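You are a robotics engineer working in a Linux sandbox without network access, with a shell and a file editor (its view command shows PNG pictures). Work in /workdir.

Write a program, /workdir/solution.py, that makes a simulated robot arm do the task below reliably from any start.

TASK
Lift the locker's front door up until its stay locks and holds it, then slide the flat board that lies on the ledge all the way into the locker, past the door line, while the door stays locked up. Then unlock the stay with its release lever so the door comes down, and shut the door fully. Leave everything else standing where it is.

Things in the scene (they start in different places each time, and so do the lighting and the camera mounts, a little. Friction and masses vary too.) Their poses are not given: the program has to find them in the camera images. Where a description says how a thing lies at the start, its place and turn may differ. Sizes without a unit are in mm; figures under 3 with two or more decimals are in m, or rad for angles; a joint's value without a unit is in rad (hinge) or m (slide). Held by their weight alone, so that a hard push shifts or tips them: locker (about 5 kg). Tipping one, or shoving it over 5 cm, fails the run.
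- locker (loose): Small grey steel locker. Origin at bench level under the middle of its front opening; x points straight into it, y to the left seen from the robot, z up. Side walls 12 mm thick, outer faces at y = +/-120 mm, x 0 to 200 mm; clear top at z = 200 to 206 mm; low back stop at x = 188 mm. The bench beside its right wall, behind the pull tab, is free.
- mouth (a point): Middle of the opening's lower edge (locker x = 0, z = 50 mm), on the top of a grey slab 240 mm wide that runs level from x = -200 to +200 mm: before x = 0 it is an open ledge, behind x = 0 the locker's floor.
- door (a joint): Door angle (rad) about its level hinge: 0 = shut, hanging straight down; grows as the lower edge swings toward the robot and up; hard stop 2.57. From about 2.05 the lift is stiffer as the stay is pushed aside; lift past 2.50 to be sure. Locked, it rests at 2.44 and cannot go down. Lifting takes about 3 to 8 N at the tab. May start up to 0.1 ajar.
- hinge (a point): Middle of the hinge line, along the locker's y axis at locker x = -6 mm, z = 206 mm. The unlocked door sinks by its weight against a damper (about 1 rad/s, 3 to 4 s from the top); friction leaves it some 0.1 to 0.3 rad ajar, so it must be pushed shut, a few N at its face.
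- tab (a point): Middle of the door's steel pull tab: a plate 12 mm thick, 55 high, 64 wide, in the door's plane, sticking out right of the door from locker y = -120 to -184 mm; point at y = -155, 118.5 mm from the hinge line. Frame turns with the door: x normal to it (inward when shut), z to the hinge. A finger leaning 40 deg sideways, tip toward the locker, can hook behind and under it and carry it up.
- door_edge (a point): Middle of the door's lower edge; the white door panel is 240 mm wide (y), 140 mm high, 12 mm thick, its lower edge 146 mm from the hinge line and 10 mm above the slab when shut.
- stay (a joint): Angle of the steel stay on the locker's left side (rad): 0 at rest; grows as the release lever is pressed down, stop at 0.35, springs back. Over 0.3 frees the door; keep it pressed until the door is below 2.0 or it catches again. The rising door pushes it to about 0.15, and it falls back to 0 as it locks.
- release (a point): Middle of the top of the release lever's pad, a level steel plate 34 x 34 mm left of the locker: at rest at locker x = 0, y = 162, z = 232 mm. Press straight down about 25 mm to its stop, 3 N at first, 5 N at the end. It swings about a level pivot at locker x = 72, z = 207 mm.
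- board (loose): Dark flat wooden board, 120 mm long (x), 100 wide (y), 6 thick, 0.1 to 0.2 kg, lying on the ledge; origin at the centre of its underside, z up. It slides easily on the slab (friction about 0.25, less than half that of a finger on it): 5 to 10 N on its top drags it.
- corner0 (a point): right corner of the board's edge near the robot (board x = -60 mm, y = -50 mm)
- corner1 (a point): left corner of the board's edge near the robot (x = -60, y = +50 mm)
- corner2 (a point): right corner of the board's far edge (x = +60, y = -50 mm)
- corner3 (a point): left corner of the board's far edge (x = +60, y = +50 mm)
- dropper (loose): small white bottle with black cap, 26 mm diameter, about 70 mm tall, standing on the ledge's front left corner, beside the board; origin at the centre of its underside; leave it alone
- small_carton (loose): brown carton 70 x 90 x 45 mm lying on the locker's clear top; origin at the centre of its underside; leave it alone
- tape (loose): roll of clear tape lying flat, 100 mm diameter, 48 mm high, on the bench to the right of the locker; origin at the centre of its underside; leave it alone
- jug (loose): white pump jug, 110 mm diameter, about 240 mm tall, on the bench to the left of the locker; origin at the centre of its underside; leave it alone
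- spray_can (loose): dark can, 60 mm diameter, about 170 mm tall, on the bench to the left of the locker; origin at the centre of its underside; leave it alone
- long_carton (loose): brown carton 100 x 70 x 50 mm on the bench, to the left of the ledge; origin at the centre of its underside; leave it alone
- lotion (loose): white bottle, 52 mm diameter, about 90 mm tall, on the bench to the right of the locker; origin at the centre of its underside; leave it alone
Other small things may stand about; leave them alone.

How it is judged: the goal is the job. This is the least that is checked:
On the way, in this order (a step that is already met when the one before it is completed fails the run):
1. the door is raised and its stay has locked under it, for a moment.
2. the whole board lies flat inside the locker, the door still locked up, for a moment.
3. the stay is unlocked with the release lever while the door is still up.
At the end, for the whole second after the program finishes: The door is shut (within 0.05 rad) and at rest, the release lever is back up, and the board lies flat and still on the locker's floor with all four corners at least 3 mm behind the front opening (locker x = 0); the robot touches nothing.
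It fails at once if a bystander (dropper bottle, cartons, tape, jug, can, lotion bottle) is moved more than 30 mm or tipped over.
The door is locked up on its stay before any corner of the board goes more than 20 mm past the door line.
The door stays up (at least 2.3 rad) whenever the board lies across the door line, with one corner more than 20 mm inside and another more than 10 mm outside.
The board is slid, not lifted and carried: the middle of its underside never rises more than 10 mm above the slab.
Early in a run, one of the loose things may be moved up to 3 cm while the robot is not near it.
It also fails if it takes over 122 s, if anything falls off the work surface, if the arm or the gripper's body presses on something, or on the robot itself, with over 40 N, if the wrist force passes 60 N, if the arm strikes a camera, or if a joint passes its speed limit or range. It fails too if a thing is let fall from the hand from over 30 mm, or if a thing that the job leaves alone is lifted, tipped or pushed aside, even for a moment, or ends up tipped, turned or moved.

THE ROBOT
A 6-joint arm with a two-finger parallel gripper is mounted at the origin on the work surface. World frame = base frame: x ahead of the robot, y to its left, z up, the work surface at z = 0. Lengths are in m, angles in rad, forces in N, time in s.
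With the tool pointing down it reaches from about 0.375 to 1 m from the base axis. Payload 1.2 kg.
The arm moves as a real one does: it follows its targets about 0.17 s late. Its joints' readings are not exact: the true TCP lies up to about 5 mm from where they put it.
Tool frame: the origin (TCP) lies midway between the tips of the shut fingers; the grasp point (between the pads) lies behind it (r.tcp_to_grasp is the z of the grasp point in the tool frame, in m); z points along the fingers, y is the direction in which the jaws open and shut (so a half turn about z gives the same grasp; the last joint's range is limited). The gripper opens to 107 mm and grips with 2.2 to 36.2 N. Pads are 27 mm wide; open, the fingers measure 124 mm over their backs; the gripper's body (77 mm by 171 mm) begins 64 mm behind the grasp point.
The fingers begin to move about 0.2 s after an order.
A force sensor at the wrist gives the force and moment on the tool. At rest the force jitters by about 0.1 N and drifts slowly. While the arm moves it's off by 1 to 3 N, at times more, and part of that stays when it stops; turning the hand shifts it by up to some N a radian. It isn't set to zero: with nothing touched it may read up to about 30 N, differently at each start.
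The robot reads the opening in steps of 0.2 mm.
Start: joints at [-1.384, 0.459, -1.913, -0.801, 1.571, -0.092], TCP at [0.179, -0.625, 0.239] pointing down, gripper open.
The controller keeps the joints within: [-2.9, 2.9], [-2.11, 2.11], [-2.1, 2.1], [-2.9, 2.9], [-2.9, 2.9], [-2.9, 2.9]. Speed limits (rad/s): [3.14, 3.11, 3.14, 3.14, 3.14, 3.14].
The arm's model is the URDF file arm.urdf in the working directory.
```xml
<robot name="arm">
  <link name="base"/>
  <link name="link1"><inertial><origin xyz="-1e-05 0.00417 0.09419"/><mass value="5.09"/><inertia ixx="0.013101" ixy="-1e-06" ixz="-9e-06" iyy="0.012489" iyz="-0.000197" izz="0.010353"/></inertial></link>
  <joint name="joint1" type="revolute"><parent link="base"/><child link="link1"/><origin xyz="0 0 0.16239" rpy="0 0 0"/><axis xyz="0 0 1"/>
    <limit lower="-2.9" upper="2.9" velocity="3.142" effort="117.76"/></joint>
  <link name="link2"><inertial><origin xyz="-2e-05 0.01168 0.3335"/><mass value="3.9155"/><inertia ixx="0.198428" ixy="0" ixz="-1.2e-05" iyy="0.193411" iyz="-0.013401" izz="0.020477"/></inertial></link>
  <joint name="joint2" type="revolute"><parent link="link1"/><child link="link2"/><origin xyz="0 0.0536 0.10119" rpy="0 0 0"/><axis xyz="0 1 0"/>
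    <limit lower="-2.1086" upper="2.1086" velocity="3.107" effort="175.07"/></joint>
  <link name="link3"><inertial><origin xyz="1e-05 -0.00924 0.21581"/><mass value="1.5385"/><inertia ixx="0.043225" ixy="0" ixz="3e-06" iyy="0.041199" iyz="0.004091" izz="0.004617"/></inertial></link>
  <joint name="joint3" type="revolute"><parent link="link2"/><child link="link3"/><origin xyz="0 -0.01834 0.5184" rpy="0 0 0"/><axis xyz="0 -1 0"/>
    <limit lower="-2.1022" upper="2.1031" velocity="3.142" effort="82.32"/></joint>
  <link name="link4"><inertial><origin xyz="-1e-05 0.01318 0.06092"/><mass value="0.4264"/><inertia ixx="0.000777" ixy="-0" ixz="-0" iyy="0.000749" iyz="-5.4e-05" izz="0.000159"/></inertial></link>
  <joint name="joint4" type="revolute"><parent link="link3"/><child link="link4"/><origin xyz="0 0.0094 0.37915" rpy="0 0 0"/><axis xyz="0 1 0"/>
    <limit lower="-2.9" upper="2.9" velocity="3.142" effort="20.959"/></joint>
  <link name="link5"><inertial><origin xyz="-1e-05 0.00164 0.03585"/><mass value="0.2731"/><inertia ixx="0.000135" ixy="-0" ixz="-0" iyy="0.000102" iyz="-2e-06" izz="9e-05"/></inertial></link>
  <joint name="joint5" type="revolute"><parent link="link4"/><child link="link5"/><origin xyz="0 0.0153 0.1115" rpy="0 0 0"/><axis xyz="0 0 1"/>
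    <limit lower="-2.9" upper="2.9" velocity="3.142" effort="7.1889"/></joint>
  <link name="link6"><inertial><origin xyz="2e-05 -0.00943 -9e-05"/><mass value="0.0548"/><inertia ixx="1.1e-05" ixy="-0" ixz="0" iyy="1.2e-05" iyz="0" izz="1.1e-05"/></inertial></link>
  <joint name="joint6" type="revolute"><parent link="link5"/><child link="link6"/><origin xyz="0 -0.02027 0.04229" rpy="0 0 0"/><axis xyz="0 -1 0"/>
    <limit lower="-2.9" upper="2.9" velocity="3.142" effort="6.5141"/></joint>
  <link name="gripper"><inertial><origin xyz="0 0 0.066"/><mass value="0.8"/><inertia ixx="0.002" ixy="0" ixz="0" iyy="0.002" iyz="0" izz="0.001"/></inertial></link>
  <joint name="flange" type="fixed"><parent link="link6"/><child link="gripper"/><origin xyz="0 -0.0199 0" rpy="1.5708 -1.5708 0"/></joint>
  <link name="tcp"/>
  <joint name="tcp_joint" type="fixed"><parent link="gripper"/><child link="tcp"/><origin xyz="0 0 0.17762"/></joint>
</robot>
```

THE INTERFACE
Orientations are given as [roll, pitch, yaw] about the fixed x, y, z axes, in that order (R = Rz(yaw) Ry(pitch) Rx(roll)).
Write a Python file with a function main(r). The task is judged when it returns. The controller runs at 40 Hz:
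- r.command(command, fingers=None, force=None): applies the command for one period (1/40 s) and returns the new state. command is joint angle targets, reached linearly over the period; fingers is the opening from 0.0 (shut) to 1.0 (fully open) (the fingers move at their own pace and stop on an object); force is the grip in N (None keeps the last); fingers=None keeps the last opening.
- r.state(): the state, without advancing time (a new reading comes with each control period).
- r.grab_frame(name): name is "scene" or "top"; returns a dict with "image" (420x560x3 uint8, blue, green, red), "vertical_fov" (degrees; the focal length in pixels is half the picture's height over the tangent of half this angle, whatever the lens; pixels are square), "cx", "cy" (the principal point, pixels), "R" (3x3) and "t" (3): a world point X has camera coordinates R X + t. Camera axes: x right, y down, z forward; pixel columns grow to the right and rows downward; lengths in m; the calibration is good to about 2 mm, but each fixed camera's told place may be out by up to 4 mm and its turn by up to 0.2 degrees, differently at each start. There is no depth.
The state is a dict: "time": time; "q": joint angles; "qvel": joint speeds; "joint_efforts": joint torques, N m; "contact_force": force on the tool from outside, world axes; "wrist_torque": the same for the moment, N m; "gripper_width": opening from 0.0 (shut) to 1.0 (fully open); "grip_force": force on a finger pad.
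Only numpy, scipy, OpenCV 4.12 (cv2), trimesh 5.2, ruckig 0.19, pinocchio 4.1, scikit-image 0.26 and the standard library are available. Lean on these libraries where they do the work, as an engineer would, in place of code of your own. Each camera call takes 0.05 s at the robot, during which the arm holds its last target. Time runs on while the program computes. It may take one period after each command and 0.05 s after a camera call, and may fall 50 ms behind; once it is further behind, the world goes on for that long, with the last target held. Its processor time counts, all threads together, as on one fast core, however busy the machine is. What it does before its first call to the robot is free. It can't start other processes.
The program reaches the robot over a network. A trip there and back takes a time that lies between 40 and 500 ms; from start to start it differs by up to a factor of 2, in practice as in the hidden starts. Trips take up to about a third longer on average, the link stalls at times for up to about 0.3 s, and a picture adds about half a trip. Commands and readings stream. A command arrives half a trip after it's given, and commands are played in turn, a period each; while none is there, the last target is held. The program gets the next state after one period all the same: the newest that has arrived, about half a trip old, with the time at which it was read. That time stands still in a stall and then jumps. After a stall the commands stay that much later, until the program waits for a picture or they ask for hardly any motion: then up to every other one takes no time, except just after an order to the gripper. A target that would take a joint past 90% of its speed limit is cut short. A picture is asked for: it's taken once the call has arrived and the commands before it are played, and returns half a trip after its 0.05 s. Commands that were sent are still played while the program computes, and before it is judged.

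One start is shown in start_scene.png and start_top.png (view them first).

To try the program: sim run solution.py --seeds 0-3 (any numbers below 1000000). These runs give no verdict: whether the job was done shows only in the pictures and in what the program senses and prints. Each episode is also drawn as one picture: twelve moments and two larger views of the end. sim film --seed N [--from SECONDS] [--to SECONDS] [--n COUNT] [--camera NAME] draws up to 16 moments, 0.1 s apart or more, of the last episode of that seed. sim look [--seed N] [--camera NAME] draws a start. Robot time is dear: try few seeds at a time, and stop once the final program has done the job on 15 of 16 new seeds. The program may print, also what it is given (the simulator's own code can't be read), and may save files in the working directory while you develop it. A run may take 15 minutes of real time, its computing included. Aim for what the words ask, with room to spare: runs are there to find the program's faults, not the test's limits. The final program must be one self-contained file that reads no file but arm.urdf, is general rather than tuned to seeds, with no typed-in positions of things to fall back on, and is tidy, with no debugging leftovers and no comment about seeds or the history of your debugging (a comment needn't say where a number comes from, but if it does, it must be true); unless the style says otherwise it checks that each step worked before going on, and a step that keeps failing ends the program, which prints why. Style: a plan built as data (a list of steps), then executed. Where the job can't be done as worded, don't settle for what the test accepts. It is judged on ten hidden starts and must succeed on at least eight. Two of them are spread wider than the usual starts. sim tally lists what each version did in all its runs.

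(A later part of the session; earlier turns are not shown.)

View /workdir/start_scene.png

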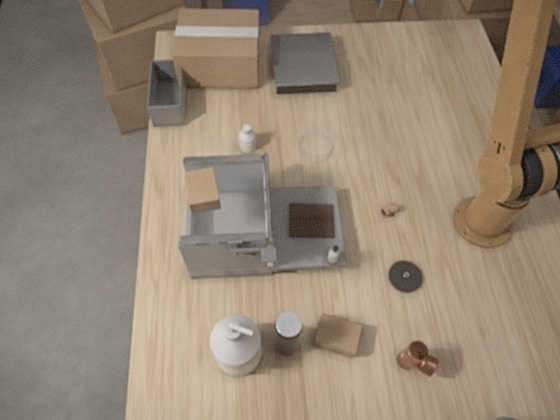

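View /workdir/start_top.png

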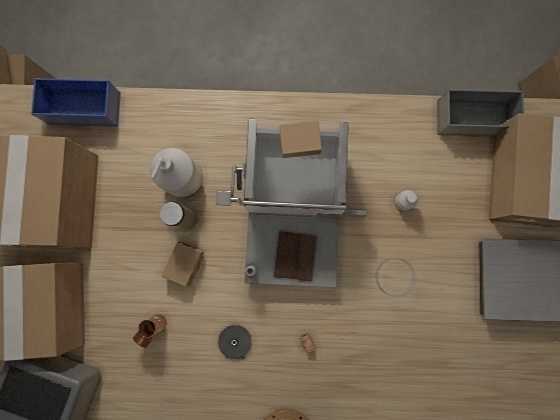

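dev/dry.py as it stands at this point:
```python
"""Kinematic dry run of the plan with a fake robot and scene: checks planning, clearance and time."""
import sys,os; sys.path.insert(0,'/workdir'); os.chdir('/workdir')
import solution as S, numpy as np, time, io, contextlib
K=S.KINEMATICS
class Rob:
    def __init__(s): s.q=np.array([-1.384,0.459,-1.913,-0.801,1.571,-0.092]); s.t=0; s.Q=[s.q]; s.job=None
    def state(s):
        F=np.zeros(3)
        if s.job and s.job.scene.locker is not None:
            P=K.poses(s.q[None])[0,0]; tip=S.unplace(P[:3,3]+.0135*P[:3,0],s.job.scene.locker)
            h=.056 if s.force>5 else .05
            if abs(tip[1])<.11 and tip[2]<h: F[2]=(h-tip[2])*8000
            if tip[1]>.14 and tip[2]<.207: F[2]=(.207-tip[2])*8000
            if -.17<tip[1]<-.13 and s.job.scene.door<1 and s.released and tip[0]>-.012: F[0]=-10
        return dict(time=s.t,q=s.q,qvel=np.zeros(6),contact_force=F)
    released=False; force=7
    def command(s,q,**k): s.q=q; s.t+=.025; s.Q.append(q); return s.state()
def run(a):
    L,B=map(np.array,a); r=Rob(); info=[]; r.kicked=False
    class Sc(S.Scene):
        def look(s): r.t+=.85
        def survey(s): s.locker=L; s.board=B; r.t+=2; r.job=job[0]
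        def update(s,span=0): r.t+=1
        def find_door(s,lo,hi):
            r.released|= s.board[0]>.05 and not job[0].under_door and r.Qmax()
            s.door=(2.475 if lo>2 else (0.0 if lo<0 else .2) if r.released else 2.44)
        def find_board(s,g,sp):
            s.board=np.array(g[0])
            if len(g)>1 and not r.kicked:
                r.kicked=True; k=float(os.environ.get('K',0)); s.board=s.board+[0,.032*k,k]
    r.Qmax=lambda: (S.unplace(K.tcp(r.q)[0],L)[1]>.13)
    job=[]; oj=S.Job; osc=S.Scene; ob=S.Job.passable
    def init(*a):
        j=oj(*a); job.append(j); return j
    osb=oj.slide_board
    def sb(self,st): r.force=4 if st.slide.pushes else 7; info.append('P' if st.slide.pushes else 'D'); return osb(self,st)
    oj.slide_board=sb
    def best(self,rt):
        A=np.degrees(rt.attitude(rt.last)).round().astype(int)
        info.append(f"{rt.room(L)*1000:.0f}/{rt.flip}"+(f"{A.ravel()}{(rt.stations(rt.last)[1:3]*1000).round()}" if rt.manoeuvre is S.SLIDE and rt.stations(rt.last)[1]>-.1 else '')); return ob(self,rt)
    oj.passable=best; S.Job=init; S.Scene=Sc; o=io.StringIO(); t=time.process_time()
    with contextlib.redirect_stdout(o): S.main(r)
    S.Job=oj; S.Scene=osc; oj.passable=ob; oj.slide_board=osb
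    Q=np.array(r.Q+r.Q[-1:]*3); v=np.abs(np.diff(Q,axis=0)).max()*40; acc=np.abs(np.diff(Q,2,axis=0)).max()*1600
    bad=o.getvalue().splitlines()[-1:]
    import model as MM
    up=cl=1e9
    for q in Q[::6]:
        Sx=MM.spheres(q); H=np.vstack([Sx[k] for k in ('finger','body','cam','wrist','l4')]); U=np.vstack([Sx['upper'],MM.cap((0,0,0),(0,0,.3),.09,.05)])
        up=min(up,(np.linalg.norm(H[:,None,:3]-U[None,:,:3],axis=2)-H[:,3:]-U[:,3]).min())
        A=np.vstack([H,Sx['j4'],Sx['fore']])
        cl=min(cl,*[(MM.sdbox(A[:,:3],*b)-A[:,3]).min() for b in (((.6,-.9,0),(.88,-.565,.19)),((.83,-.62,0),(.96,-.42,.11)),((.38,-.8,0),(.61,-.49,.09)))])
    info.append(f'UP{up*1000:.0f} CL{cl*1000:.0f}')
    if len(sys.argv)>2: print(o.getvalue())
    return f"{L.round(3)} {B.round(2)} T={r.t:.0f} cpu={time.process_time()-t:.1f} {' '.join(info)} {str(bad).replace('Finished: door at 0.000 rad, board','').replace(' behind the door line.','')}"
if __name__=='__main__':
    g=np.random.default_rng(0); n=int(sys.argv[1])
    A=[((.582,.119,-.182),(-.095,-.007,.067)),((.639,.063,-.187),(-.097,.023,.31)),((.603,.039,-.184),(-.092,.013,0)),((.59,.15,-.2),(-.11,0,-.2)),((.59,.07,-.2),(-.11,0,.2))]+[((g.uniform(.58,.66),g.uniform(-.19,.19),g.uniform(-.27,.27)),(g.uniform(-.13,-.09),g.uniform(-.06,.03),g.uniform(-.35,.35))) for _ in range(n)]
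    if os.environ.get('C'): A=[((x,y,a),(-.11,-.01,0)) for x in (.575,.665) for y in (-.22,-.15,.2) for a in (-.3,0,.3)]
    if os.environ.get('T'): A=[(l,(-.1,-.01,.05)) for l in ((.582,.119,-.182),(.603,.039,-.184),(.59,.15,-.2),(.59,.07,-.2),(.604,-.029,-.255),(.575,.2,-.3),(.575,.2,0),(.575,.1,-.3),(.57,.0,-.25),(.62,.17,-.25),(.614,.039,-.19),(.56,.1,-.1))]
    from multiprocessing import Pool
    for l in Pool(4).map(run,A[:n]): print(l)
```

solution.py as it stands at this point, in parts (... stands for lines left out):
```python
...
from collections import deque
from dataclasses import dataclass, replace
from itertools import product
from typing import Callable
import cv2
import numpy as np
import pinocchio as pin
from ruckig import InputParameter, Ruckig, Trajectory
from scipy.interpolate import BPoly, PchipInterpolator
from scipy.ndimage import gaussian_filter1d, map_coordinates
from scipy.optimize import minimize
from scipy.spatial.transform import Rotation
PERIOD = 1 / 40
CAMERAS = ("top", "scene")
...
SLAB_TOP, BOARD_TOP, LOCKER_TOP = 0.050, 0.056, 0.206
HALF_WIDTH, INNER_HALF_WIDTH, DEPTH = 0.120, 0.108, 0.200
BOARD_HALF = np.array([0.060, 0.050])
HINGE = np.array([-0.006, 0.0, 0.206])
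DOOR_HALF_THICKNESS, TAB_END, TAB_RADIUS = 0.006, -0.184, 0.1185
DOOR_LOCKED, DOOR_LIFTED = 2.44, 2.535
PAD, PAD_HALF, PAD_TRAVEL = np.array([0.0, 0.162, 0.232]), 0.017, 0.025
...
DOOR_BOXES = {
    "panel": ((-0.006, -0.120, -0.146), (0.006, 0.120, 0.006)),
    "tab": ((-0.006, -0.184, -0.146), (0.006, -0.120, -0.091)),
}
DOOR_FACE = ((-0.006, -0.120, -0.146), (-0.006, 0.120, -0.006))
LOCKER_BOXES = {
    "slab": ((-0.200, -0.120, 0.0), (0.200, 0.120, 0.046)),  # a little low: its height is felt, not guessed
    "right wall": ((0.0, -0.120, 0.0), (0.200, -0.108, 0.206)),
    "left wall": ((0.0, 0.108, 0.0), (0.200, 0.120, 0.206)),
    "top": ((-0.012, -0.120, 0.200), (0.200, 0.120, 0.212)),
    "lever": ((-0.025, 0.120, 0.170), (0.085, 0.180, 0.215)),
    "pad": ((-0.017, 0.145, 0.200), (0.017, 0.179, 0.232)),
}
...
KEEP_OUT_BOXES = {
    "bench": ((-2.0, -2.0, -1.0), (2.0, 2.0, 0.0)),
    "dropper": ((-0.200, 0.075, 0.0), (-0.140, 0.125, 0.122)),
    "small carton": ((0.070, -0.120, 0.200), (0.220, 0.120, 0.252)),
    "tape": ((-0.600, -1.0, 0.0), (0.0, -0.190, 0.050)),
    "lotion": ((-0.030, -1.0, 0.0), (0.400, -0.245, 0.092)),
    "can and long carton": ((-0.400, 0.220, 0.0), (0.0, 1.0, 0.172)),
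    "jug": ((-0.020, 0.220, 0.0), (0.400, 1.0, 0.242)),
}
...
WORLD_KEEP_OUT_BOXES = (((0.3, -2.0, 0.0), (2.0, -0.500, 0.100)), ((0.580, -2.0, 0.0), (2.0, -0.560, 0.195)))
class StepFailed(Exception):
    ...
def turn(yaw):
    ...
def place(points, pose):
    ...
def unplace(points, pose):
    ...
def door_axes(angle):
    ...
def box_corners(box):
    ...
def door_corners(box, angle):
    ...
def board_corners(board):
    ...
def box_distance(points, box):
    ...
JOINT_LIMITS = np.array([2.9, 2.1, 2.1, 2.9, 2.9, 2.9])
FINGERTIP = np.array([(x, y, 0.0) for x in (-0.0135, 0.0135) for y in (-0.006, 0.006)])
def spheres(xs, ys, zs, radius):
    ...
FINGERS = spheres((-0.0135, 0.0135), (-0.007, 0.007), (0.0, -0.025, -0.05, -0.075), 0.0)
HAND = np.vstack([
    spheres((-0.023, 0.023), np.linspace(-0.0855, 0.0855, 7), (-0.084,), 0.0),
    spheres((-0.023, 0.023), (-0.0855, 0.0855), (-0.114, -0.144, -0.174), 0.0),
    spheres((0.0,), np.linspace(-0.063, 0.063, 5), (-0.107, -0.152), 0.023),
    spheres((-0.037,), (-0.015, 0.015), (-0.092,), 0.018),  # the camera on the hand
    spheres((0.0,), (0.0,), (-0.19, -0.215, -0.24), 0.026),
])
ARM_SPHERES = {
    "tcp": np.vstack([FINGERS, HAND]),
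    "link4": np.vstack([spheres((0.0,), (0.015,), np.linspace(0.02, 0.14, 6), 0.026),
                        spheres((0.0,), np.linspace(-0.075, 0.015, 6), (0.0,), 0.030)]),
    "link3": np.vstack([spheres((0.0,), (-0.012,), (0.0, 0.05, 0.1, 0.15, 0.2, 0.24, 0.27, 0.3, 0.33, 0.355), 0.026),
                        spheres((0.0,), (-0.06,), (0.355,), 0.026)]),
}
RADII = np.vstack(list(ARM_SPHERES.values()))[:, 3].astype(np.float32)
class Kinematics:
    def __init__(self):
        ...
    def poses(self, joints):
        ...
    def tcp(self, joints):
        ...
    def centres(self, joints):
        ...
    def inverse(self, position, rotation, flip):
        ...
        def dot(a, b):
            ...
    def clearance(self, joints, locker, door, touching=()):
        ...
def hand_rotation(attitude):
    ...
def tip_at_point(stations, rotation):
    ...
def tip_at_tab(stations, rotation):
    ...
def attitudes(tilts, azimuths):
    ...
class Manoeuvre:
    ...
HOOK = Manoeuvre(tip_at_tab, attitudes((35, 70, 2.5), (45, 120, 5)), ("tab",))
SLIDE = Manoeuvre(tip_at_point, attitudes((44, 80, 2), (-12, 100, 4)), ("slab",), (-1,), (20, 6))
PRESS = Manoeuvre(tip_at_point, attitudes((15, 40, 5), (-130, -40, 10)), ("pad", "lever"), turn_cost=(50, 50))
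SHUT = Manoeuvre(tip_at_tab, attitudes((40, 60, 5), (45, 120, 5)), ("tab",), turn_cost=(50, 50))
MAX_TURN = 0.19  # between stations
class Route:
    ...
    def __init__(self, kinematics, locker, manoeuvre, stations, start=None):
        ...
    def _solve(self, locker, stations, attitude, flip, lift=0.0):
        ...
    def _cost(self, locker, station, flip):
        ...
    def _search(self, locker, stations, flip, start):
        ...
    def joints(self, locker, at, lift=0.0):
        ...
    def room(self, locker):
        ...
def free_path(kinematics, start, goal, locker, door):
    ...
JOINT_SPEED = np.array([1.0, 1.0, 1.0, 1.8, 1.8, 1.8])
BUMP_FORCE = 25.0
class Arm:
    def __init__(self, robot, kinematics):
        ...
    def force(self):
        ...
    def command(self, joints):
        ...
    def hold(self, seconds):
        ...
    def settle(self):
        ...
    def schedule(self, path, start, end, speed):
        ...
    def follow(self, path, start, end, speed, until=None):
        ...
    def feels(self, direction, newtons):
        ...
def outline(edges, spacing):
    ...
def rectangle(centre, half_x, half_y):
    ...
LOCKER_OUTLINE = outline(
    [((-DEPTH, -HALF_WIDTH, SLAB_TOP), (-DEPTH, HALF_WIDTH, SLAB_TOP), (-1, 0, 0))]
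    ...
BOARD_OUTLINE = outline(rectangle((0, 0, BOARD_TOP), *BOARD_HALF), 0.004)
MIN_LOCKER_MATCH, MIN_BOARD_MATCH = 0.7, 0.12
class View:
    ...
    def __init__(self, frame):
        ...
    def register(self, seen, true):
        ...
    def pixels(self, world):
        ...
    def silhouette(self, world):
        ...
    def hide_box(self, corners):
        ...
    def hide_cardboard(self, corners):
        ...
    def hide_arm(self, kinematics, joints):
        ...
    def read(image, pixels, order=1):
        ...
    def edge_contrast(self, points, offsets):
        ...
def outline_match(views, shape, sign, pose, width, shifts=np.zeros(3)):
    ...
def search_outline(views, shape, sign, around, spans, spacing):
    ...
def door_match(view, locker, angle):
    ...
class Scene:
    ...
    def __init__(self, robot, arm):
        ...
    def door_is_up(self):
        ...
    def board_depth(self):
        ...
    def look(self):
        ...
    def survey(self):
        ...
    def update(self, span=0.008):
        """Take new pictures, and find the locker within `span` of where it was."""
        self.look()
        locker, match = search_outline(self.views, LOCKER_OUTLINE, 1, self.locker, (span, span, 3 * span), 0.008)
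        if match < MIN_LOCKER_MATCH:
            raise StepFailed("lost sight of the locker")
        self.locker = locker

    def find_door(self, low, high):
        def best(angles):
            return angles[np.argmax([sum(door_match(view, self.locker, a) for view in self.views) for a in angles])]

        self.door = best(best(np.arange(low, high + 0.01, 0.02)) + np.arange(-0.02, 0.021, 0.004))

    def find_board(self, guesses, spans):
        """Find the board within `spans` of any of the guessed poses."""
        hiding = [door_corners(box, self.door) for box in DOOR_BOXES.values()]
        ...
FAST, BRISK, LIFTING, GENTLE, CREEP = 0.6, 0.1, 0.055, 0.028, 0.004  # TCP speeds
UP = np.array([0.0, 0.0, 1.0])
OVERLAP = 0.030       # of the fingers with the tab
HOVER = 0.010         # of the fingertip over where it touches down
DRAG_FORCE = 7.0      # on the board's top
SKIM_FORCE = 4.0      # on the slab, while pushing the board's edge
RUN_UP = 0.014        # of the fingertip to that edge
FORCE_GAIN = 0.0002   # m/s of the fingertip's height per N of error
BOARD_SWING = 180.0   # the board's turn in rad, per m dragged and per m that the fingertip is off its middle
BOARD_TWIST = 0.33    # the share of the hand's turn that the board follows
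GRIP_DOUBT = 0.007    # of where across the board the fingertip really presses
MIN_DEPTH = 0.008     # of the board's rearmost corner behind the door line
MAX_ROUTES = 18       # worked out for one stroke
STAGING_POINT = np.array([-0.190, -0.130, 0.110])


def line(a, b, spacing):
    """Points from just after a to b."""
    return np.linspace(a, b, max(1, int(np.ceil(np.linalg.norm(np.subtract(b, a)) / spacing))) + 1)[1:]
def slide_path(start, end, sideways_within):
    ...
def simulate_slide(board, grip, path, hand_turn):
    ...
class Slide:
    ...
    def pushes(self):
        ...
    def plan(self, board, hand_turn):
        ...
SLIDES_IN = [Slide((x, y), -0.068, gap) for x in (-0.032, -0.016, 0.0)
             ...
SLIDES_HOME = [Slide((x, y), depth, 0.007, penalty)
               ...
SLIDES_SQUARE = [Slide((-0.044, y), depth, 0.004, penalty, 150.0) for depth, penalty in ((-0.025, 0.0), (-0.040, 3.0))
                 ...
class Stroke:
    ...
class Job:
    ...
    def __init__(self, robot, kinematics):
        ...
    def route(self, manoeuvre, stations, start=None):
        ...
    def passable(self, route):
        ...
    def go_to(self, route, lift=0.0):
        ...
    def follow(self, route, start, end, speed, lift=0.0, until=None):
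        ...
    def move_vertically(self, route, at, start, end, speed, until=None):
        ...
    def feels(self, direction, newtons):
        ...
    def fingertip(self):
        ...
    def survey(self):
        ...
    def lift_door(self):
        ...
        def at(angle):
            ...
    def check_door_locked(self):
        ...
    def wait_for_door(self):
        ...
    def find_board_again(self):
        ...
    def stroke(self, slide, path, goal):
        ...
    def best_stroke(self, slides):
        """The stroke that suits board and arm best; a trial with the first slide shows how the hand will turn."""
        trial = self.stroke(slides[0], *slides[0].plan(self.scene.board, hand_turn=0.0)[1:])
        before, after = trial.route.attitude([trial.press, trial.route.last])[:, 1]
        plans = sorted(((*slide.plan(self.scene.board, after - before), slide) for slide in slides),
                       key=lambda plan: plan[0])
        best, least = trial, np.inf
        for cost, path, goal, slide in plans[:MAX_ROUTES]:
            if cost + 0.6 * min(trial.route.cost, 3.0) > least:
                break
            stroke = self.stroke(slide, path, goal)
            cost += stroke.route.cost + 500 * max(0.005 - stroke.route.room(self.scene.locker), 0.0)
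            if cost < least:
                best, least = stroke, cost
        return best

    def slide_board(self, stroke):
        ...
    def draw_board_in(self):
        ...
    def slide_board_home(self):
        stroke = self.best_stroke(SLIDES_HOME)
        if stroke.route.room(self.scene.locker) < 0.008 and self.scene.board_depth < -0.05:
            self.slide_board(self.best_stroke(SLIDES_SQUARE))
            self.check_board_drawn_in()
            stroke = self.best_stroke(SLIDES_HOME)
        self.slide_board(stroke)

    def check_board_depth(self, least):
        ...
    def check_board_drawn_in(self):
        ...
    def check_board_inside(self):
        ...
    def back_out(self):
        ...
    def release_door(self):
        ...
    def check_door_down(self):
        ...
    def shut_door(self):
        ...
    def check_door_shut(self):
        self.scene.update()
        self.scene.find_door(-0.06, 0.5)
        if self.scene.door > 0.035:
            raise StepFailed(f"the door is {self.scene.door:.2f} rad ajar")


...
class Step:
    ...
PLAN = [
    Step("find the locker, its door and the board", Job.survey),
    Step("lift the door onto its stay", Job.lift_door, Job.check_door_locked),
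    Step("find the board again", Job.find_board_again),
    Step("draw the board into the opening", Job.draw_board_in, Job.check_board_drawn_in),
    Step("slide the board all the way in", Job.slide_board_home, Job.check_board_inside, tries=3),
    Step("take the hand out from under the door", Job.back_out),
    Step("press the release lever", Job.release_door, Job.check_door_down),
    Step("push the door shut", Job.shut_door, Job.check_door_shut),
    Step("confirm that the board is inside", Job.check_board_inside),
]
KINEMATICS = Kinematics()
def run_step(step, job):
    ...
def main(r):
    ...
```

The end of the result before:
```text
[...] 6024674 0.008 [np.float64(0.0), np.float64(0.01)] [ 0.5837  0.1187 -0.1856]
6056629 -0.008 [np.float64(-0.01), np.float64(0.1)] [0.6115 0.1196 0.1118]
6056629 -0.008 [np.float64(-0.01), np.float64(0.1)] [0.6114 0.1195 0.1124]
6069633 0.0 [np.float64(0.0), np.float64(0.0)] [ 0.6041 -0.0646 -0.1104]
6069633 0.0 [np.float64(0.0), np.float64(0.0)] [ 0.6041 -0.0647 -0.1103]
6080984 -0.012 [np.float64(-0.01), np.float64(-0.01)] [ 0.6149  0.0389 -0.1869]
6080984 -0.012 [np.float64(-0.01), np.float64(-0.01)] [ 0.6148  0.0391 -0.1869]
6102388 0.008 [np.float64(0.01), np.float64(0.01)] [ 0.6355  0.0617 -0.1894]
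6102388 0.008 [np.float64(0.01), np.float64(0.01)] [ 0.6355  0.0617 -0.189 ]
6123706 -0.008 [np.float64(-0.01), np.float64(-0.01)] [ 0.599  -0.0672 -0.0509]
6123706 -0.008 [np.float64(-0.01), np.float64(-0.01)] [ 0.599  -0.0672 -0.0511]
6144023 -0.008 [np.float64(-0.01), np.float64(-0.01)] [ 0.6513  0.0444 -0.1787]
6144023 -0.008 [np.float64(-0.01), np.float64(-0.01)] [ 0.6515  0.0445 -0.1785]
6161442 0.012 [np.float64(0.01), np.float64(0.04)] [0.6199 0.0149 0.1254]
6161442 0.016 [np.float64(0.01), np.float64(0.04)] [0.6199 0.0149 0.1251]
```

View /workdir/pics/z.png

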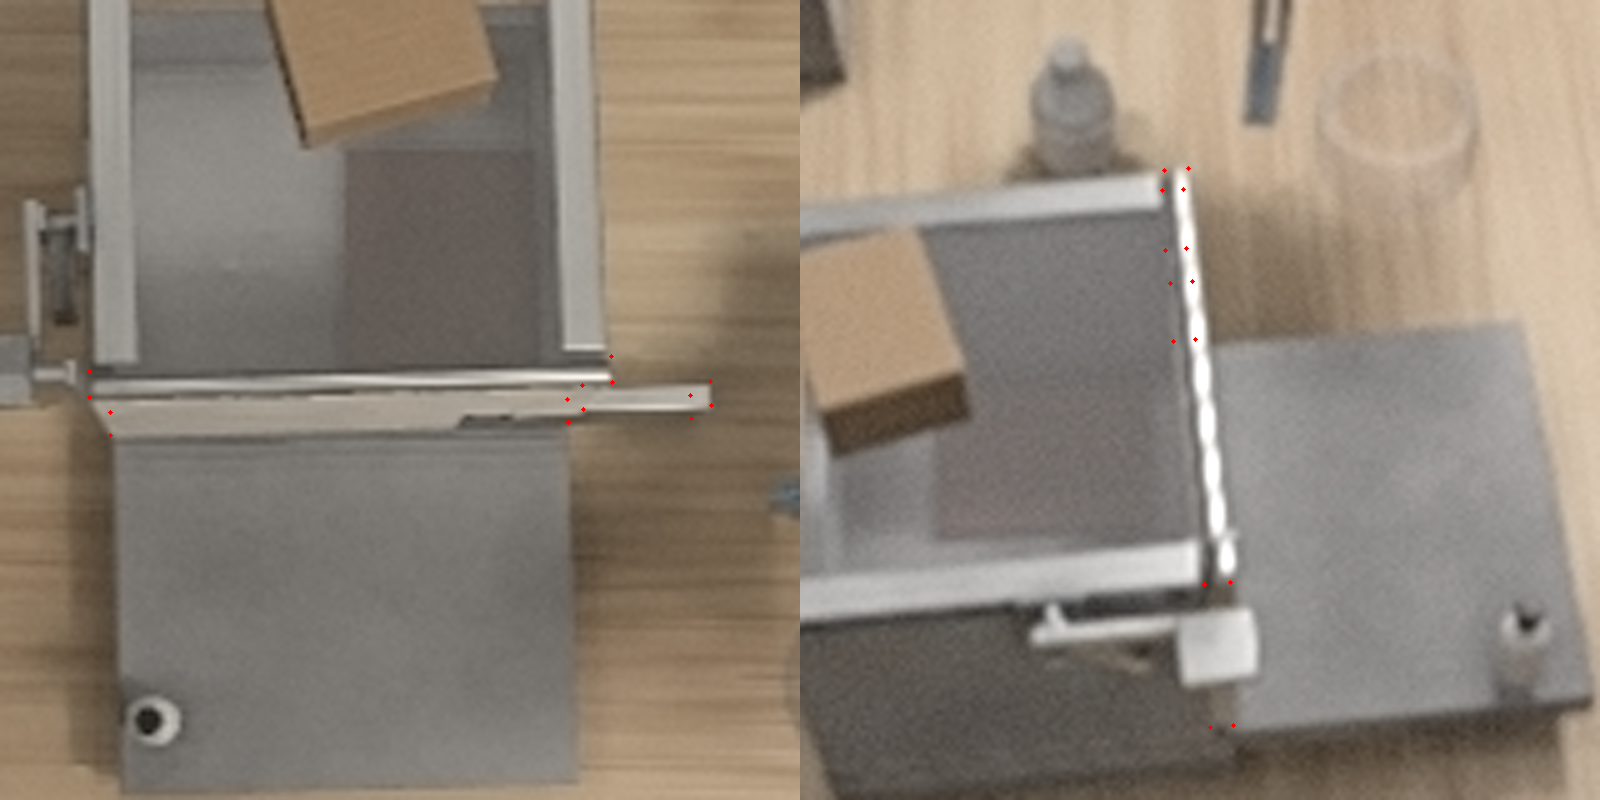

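```bash
cd /workdir && python - <<'EOF'
s=open('solution.py').read()
def rep(a,b):
    global s
    assert s.count(a)==1,a
    s=s.replace(a,b)
rep('''    def find_door(self, low, high):
        def best(angles):
            return angles[np.argmax([sum(door_match(view, self.locker, a) for view in self.views) for a in angles])]
''','''    def find_door(self, low, high, cameras=CAMERAS):
        views = [view for name, view in zip(CAMERAS, self.views) if name in cameras]

        def best(angles):
            return angles[np.argmax([sum(door_match(view, self.locker, a) for view in views) for a in angles])]
''')
rep('''find_door(-0.06, 0.5)
''','''find_door(-0.06, 0.5, ["top"])  # the other camera sees a shut door edge-on
''')
rep("stroke.route.room(self.scene.locker) < 0.008","stroke.route.room(self.scene.locker) < AMPLE_ROOM")
rep("500 * max(0.005 - stroke.route.room(self.scene.locker), 0.0)","500 * max(0.005 - stroke.route.room(self.scene.locker), 0.0)")
rep("MAX_ROUTES = 18 ","AMPLE_ROOM = 0.008    # around the arm, to slide the board home without squaring it first\nMAX_ROUTES = 18 ")
open('solution.py','w').write(s)
s=open('dev/dry.py').read()
open('dev/dry.py','w').write(s.replace("def find_door(s,lo,hi)","def find_door(s,lo,hi,c=0)"))
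EOF
awk 'length>120{print FILENAME": "FNR}' solution.py; sed -n '/^# -* the job/,/def survey/p;/-- the board goes in/,/-- the door comes down/p' solution.py; OMP_NUM_THREADS=1 python dev/dry.py 24 | cut -c1-200
```

```text
# ------------------------------------------------------------------ the job

FAST, BRISK, LIFTING, GENTLE, CREEP = 0.6, 0.1, 0.055, 0.028, 0.004  # TCP speeds
UP = np.array([0.0, 0.0, 1.0])
OVERLAP = 0.030       # of the fingers with the tab
HOVER = 0.010         # of the fingertip over where it touches down
DRAG_FORCE = 7.0      # on the board's top
SKIM_FORCE = 4.0      # on the slab, while pushing the board's edge
RUN_UP = 0.014        # of the fingertip to that edge
FORCE_GAIN = 0.0002   # m/s of the fingertip's height per N of error
BOARD_SWING = 180.0   # the board's turn in rad, per m dragged and per m that the fingertip is off its middle
BOARD_TWIST = 0.33    # the share of the hand's turn that the board follows
GRIP_DOUBT = 0.007    # of where across the board the fingertip really presses
MIN_DEPTH = 0.008     # of the board's rearmost corner behind the door line
AMPLE_ROOM = 0.008    # around the arm, to slide the board home without squaring it first
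MAX_ROUTES = 18       # worked out for one stroke
STAGING_POINT = np.array([-0.190, -0.130, 0.110])


def line(a, b, spacing):
    """Points from just after a to b."""
    return np.linspace(a, b, max(1, int(np.ceil(np.linalg.norm(np.subtract(b, a)) / spacing))) + 1)[1:]


def slide_path(start, end, sideways_within):
    """Points from start to end, with the sideways part done within the first stretch."""
    points = np.vstack([start, line(start, end, 0.009)])
    done = np.linspace(0, 1, len(points)) * max(1.0, abs(end[0] - start[0]) / sideways_within)
    points[:, 1] = end[1] + (start[1] - end[1]) * np.maximum(1 - done, 0.0) ** 2
    return points


def simulate_slide(board, grip, path, hand_turn):
    """The board's likely yaw after a slide and its two extremes, and by how much it may catch on the wall.

    It swings round the fingertip like a caster and partly turns with the hand. Once its far right
    corner is inside, the right wall guides that corner; before, the wall's front edge could stop it.
    """
    yaw = np.full(3, board[2])
    grip_x, grip_y = grip[0], grip[1] + np.array([0.0, -GRIP_DOUBT, GRIP_DOUBT])
    to_corner = BOARD_HALF * [1, -1] - grip[:2]
    length, bearing = np.linalg.norm(to_corner), np.arctan2(to_corner[1], to_corner[0])
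    inside = path[0, 0] + length * np.cos(bearing + yaw) > 0
    catch = 0.0
    for tip, (dx, dy, _) in zip(path[1:], np.diff(path, axis=0)):
        x, y = grip_x * np.cos(yaw) - grip_y * np.sin(yaw), grip_x * np.sin(yaw) + grip_y * np.cos(yaw)
        yaw = yaw + BOARD_SWING * (x * dy - y * dx) + BOARD_TWIST * hand_turn / (len(path) - 1)
        at_wall = np.arcsin(np.clip((-INNER_HALF_WIDTH - tip[1]) / length, -1, 1)) - bearing
        entering = ~inside & (tip[0] + length * np.cos(bearing + yaw) > 0)
        catch = np.max(length * (at_wall - yaw) + 0.005, initial=catch, where=entering)
        inside |= entering
        yaw = np.where(inside, np.maximum(yaw, at_wall), yaw)
    return yaw, catch


@dataclass
class Slide:
    """One way to slide the board: dragged by its top, or pushed by its rear edge."""
    grip: tuple           # where the fingertip rests meanwhile, in the board's frame
    depth: float          # the least x of the rearmost corner afterwards
    wall_gap: float       # between the right wall and the board, if that ends up square
    penalty: float = 0.0
    skew_cost: float = 30.0  # per rad squared of the board's yaw afterwards

    @property
    def pushes(self):
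        return self.grip[0] < -BOARD_HALF[0]

    def plan(self, board, hand_turn):
        """The cost (before the arm's own), the fingertip's path and the board's likely pose after it."""
        grip = np.array([*self.grip, SLAB_TOP if self.pushes else BOARD_TOP])
        start, from_grip = place(grip, board), board_corners(np.zeros(3)) - grip
        lane = self.wall_gap - INNER_HALF_WIDTH - from_grip[:, 1].min()
        to_door_line = -board_corners(board)[:, 0].max()
        sideways_within = np.clip(to_door_line, 0.025, 0.06) if to_door_line > -0.01 else 0.06
        if self.pushes:  # an edge can't be twisted, nor pushed much sideways
            hand_turn, sideways_within, most = 0.0, np.inf, 0.2 * abs(self.depth - start[0])
            lane = np.clip(lane, start[1] - most, start[1] + most)
        yaws = np.zeros(3)
        for _ in range(3):
            rear = min((from_grip @ turn(yaw).T)[:, 0].min() for yaw in yaws)
            path = slide_path(start, (self.depth - rear, lane, grip[2]), sideways_within)
            yaws, catch = simulate_slide(board, grip, path, hand_turn)
        goal = np.append((path[-1] - turn(yaws[0]) @ grip)[:2], yaws[0])
        if self.pushes:
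            path = np.vstack([start - [RUN_UP, 0.0, 0.0], start - [RUN_UP / 2, 0.0, 0.0], path])
        return self.penalty + self.skew_cost * np.mean(yaws**2) + 1000 * catch, path, goal


# The board goes in along the right wall, where the wrist has the most room: first half way, to be looked at again.
SLIDES_IN = [Slide((x, y), -0.068, gap) for x in (-0.032, -0.016, 0.0)
             for y in (0.0, -0.02, -0.01, 0.008, 0.016, 0.024, 0.032) for gap in (0.014, 0.026)]
# The rest of the way; the hand need not go as far in for a push, which is for when the arm lacks room to drag.
SLIDES_HOME = [Slide((x, y), depth, 0.007, penalty)
               for x, depth, penalty in ((-0.044, 0.019, 0.0), (-0.061, 0.019, 1.0), (-0.061, 0.013, 4.0))
               for y in (0.0, -0.02, -0.01, 0.01, 0.02, 0.03)]
# With still less room the board is first squared short of the door line, so that the last push is a short one.
SLIDES_SQUARE = [Slide((-0.044, y), depth, 0.004, penalty, 150.0) for depth, penalty in ((-0.025, 0.0), (-0.040, 3.0))
                 for y in (0.0, -0.02, -0.01, 0.01, 0.02, 0.03, 0.038)]


@dataclass
class Stroke:
    """One slide of the board: the fingertip touches down at station `press` and should leave it at the pose `goal`."""
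    slide: Slide
    route: Route
    press: int
    goal: np.ndarray


class Job:
    """The actions and checks that the plan is made of."""

    def __init__(self, robot, kinematics):
        self.kinematics = kinematics
        self.arm = Arm(robot, kinematics)
        self.scene = Scene(robot, self.arm)
        self.under_door = False
        self.height_error = 0.0  # how much higher than expected the last touch-down was felt
        self.board_guesses = []

    def route(self, manoeuvre, stations, start=None):
        return self.passable(Route(self.kinematics, self.scene.locker, manoeuvre, stations, start))

    def passable(self, route):
        if route.room(self.scene.locker) < -0.004:  # the spheres and boxes are drawn generously
            raise StepFailed("the arm has no room for this")
        return route

    def go_to(self, route, lift=0.0):
        goal = route.joints(self.scene.locker, 0, lift)[0]
        path = free_path(self.kinematics, self.arm.target, goal, self.scene.locker, self.scene.door)
        self.arm.follow(path, 0, 1, FAST)

    def follow(self, route, start, end, speed, lift=0.0, until=None):
        return self.arm.follow(lambda at: route.joints(self.scene.locker, at, lift), start, end, speed, until)

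    def move_vertically(self, route, at, start, end, speed, until=None):
        return self.arm.follow(lambda lift: route.joints(self.scene.locker, at, lift), start, end, speed, until)

    def feels(self, direction, newtons):
        return self.arm.feels(turn(self.scene.locker[2]) @ direction, newtons)

    def fingertip(self):
        """Where the fingertip is, less its hover, and the hand's attitude."""
        pose = self.kinematics.poses([self.arm.target])[0, 0]
        tip = unplace(pose[:3, 3] + FINGERTIP[:, 0].max() * pose[:3, 0], self.scene.locker)
        x, y, z = pose[:3, 2] @ turn(self.scene.locker[2])
        return tip - (self.height_error + HOVER) * UP, np.array([np.arccos(-z), np.arctan2(y, x)])

    def survey(self):
    # -- the board goes in

    def find_board_again(self):
        self.scene.update()
        self.scene.find_board([self.scene.board], (0.035, 0.035, 0.3))

    def stroke(self, slide, path, goal):
        """Plan the way to a slide's path and along it."""
        if self.under_door:
            here, attitude = self.fingertip()
            approach = [here, *line(here, path[0], 0.01)[:-1]]
        else:
            attitude = None
            approach = [STAGING_POINT, *line(STAGING_POINT, path[0] + 0.02 * UP, 0.025)]
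        stations = [(DOOR_LOCKED, *point) for point in (*approach, *path)]
        return Stroke(slide, Route(self.kinematics, self.scene.locker, SLIDE, stations, attitude), len(approach), goal)

    def best_stroke(self, slides):
        """The stroke that suits board and arm best; a trial with the first slide shows how the hand will turn."""
        trial = self.stroke(slides[0], *slides[0].plan(self.scene.board, hand_turn=0.0)[1:])
        before, after = trial.route.attitude([trial.press, trial.route.last])[:, 1]
        plans = sorted(((*slide.plan(self.scene.board, after - before), slide) for slide in slides),
                       key=lambda plan: plan[0])
        best, least = trial, np.inf
        for cost, path, goal, slide in plans[:MAX_ROUTES]:
            if cost + 0.6 * min(trial.route.cost, 3.0) > least:
                break
            stroke = self.stroke(slide, path, goal)
            cost += stroke.route.cost + 500 * max(0.005 - stroke.route.room(self.scene.locker), 0.0)
            if cost < least:
                best, least = stroke, cost
        return best

    def slide_board(self, stroke):
        arm, scene, route = self.arm, self.scene, self.passable(stroke.route)
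        hover = self.height_error + HOVER
        near = hover - 0.005 * self.under_door
        if not self.under_door:
            self.go_to(route, hover)
            self.under_door = True
        self.follow(route, 0, stroke.press, BRISK, hover)
        self.move_vertically(route, stroke.press, hover, near, GENTLE)
        arm.settle()
        unloaded = arm.force
        lowest = self.height_error - 1.2 * HOVER
        lift = self.move_vertically(route, stroke.press, near, lowest, CREEP, self.feels(UP, 2.5))
        if lift is None:
            self.move_vertically(route, stroke.press, lowest, hover, GENTLE)
            raise StepFailed("the fingers felt neither board nor slab")
        self.height_error = lift
        places = arm.schedule(lambda at: route.joints(scene.locker, at), stroke.press, route.last, GENTLE)
        for at in np.pad(places, (round(0.7 / PERIOD), round(0.2 / PERIOD)), mode="edge"):
            force = arm.force - unloaded
            lift += PERIOD * FORCE_GAIN * (force[2] - (SKIM_FORCE if stroke.slide.pushes else DRAG_FORCE))
            arm.command(route.joints(scene.locker, at, lift)[0])
            if np.linalg.norm(force[:2]) > 12.0 or force[2] > BUMP_FORCE:
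                print("The board is stuck: cutting the stroke short.")
                break
        self.move_vertically(route, at, lift, self.height_error + HOVER, LIFTING)
        self.board_guesses = [stroke.goal, (stroke.goal + scene.board) / 2, scene.board]
        scene.board = stroke.goal

    def draw_board_in(self):
        self.slide_board(self.best_stroke(SLIDES_IN))

    def slide_board_home(self):
        stroke = self.best_stroke(SLIDES_HOME)
        if stroke.route.room(self.scene.locker) < AMPLE_ROOM and self.scene.board_depth < -0.05:
            self.slide_board(self.best_stroke(SLIDES_SQUARE))
            self.check_board_drawn_in()
            stroke = self.best_stroke(SLIDES_HOME)
        self.slide_board(stroke)

    def check_board_depth(self, least):
        self.scene.update()
        self.scene.find_board(self.board_guesses or [self.scene.board], (0.03, 0.03, 0.5))
        self.board_guesses = []
        if self.scene.board_depth < least:
            raise StepFailed(f"the board's rearmost corner is only at x = {1000 * self.scene.board_depth:.0f} mm")

    def check_board_drawn_in(self):
        self.check_board_depth(-0.09)

    def check_board_inside(self):
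        self.check_board_depth(MIN_DEPTH)

    def back_out(self):
        here, attitude = self.fingertip()
        outside = np.array([-0.08, min(here[1], -0.06), here[2]])
        points = [here, *line(here, outside, 0.01), *line(outside, STAGING_POINT, 0.02)]
        route = self.route(SLIDE, [(DOOR_LOCKED, *point) for point in points], attitude)
        self.follow(route, 0, route.last, BRISK, self.height_error + HOVER)
        self.under_door = False

    # -- the door comes down
[ 0.582  0.119 -0.182] [-0.1  -0.01  0.07] T=89 cpu=9.1 13/-1 29/-1 D 19/-1[76 60][-32. -36.] D 13/-1[74 56][ -5. -44.] P 5/-1[80 52][ 15. -51.] 5/-1 23/1 26/-1 UP101 CL103 [' 16 mm']
[ 0.639  0.063 -0.187] [-0.1   0.02  0.31] T=86 cpu=8.5 24/1 22/1 D 14/-1[76 28][  2. -44.] D 15/-1[80 20][ 40. -51.] 15/-1 23/1 24/-1 UP133 CL94 [' 22 mm']
[ 0.603  0.039 -0.184] [-0.09  0.01  0.  ] T=84 cpu=6.5 23/1 22/1 D 18/-1[72 48][ -0. -54.] P 8/-1[80 48][ 16. -41.] 8/-1 23/1 26/-1 UP115 CL102 [' 15 mm']
[ 0.59  0.15 -0.2 ] [-0.11  0.   -0.2 ] T=90 cpu=10.2 14/-1 28/-1 D 18/-1[68 60][-19. -54.] D 17/-1[68 56][-11. -54.] P -2/-1[80 48][ 23. -41.] -2/-1 23/1 26/-1 UP100 CL107 [' 16 mm']
[ 0.59  0.07 -0.2 ] [-0.11  0.    0.2 ] T=92 cpu=10.2 20/1 19/1 D 15/-1[80 56][-15. -36.] D 15/-1[80 52][ -3. -44.] P 5/-1[80 44][ 25. -51.] 5/-1 23/1 26/-1 UP110 CL102 [' 22 mm']
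[ 0.631 -0.087 -0.248] [-0.13  0.01  0.29] T=85 cpu=7.1 24/1 25/1 D 24/-1[74 20][ -0. -36.] D 18/-1[78  8][ 39. -41.] 18/-1 23/1 25/-1 UP149 CL81 [' 19 mm']
[0.629 0.087 0.024] [-0.09  0.01 -0.35] T=84 cpu=3.3 24/1 25/1 D 29/-1[70 52][-31. -44.] D 18/-1[78 12][ 38. -51.] 18/-1 23/1 25/-1 UP148 CL105 [' 19 mm']
[ 0.649 -0.177  0.124] [-0.12  0.02  0.03] T=83 cpu=3.4 15/1 24/1 D 30/-1[68 28][ -0. -44.] D 21/-1[76  0][ 39. -41.] 21/-1 23/1 26/1 UP191 CL22 [' 19 mm']
[ 0.604 -0.029 -0.255] [-0.13  0.    0.1 ] T=91 cpu=10.1 24/1 22/1 D 16/-1[76 52][ -1. -44.] D 16/-1[74 48][ -2. -54.] D 8/-1[80 28][ 39. -61.] 8/-1 23/1 25/-1 UP118 CL84 [' 22 mm']
[ 0.629 -0.044  0.268] [-0.09  0.    0.11] T=80 cpu=3.7 24/1 25/1 D 30/-1[68 32][-18. -28.] D 20/-1[76  0][ 39. -41.] 20/-1 23/1 26/1 UP174 CL68 [' 19 mm']
[ 0.635 -0.042 -0.197] [-0.1  -0.01 -0.13] T=84 cpu=3.8 24/1 25/1 D 29/-1[70 52][-31. -44.] D 18/-1[78  4][ 44. -61.] 18/-1 23/1 25/-1 UP143 CL67 [' 27 mm']
[0.619 0.148 0.234] [-0.12 -0.01 -0.12] T=82 cpu=3.9 24/1 25/1 D 26/-1[70 44][-15. -44.] D 18/-1[78  8][ 40. -61.] 18/-1 23/1 26/1 UP159 CL75 [' 22 mm']
[ 0.628 -0.062 -0.059] [-0.09 -0.04  0.09] T=80 cpu=4.9 24/1 25/1 D 28/-1[68 44][-31. -36.] D 19/-1[76  0][ 38. -51.] 19/-1 23/1 26/1 UP161 CL93 [' 19 mm']
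[0.587 0.126 0.155] [-0.12  0.02 -0.31] T=86 cpu=3.4 24/1 25/1 D 30/-1[68 48][-28. -44.] D 11/-1[78 16][ 38. -51.] 12/-1 23/1 25/-1 UP129 CL106 [' 19 mm']
[ 0.607 -0.133 -0.027] [-0.1  -0.04 -0.31] T=79 cpu=2.6 24/1 25/1 D 30/-1[62 36][-15. -52.] D 19/-1[76  0][ 39. -41.] 19/-1 23/1 26/1 UP169 CL36 [' 19 mm']
[ 0.612 -0.115 -0.221] [-0.11 -0.03  0.12] T=83 cpu=5.3 24/1 25/1 D 22/-1[74 48][-30. -28.] D 18/-1[78 12][ 38. -61.] 18/-1 23/1 25/-1 UP149 CL56 [' 19 mm']
[ 0.596  0.168 -0.073] [-0.13 -0.    0.3 ] T=92 cpu=12.1 21/1 20/1 D 12/-1[80 56][-12. -36.] D 11/-1[76 56][  0. -44.] P 5/-1[80 40][ 19. -41.] 3/-1 23/1 26/-1 UP117 CL108 [' 15 mm']
[ 0.615  0.173 -0.   ] [-0.11 -0.    0.35] T=86 cpu=8.6 24/1 22/1 D 11/-1[78 36][ -0. -36.] D 13/-1[80 12][ 44. -61.] 15/-1 23/1 24/-1 UP131 CL109 [' 27 mm']
[ 0.656 -0.015  0.139] [-0.11 -0.01  0.2 ] T=81 cpu=3.7 24/1 25/1 D 27/-1[72 40][-28. -20.] D 20/-1[76  0][ 38. -51.] 20/-1 23/1 26/1 UP173 CL79 [' 19 mm']
[0.613 0.089 0.114] [-0.09 -0.05  0.16] T=82 cpu=4.1 24/1 25/1 D 26/-1[70 48][-31. -36.] D 18/-1[78 12][ 38. -51.] 18/-1 23/1 25/-1 UP148 CL101 [' 19 mm']
[ 0.654  0.178 -0.262] [-0.1   0.03  0.32] T=84 cpu=9.5 17/-1 26/-1 D 17/-1[76 12][-21. -12.] P 10/-1[78  8][ 22. -31.] 10/-1 23/1 26/-1 UP132 CL100 [' 19 mm']
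[0.592 0.18  0.211] [-0.1  -0.02 -0.19] T=84 cpu=3.8 24/1 25/1 D 28/-1[68 44][-15. -54.] D 18/-1[78 16][ 38. -51.] 18/-1 23/1 25/-1 UP140 CL108 [' 19 mm']
[ 0.644  0.161 -0.126] [-0.11 -0.02  0.3 ] T=83 cpu=8.0 23/1 21/1 D 12/-1[76 44][-30. -28.] D 15/-1[80 16][ 38. -51.] 15/-1 23/1 26/-1 UP143 CL110 [' 19 mm']
[0.583 0.088 0.062] [-0.13  0.   -0.34] T=86 cpu=4.4 24/1 25/1 D 27/-1[70 48][-23. -42.] D 10/-1[80 20][ 44. -51.] 11/-1 23/1 25/-1 UP126 CL101 [' 25 mm']
```

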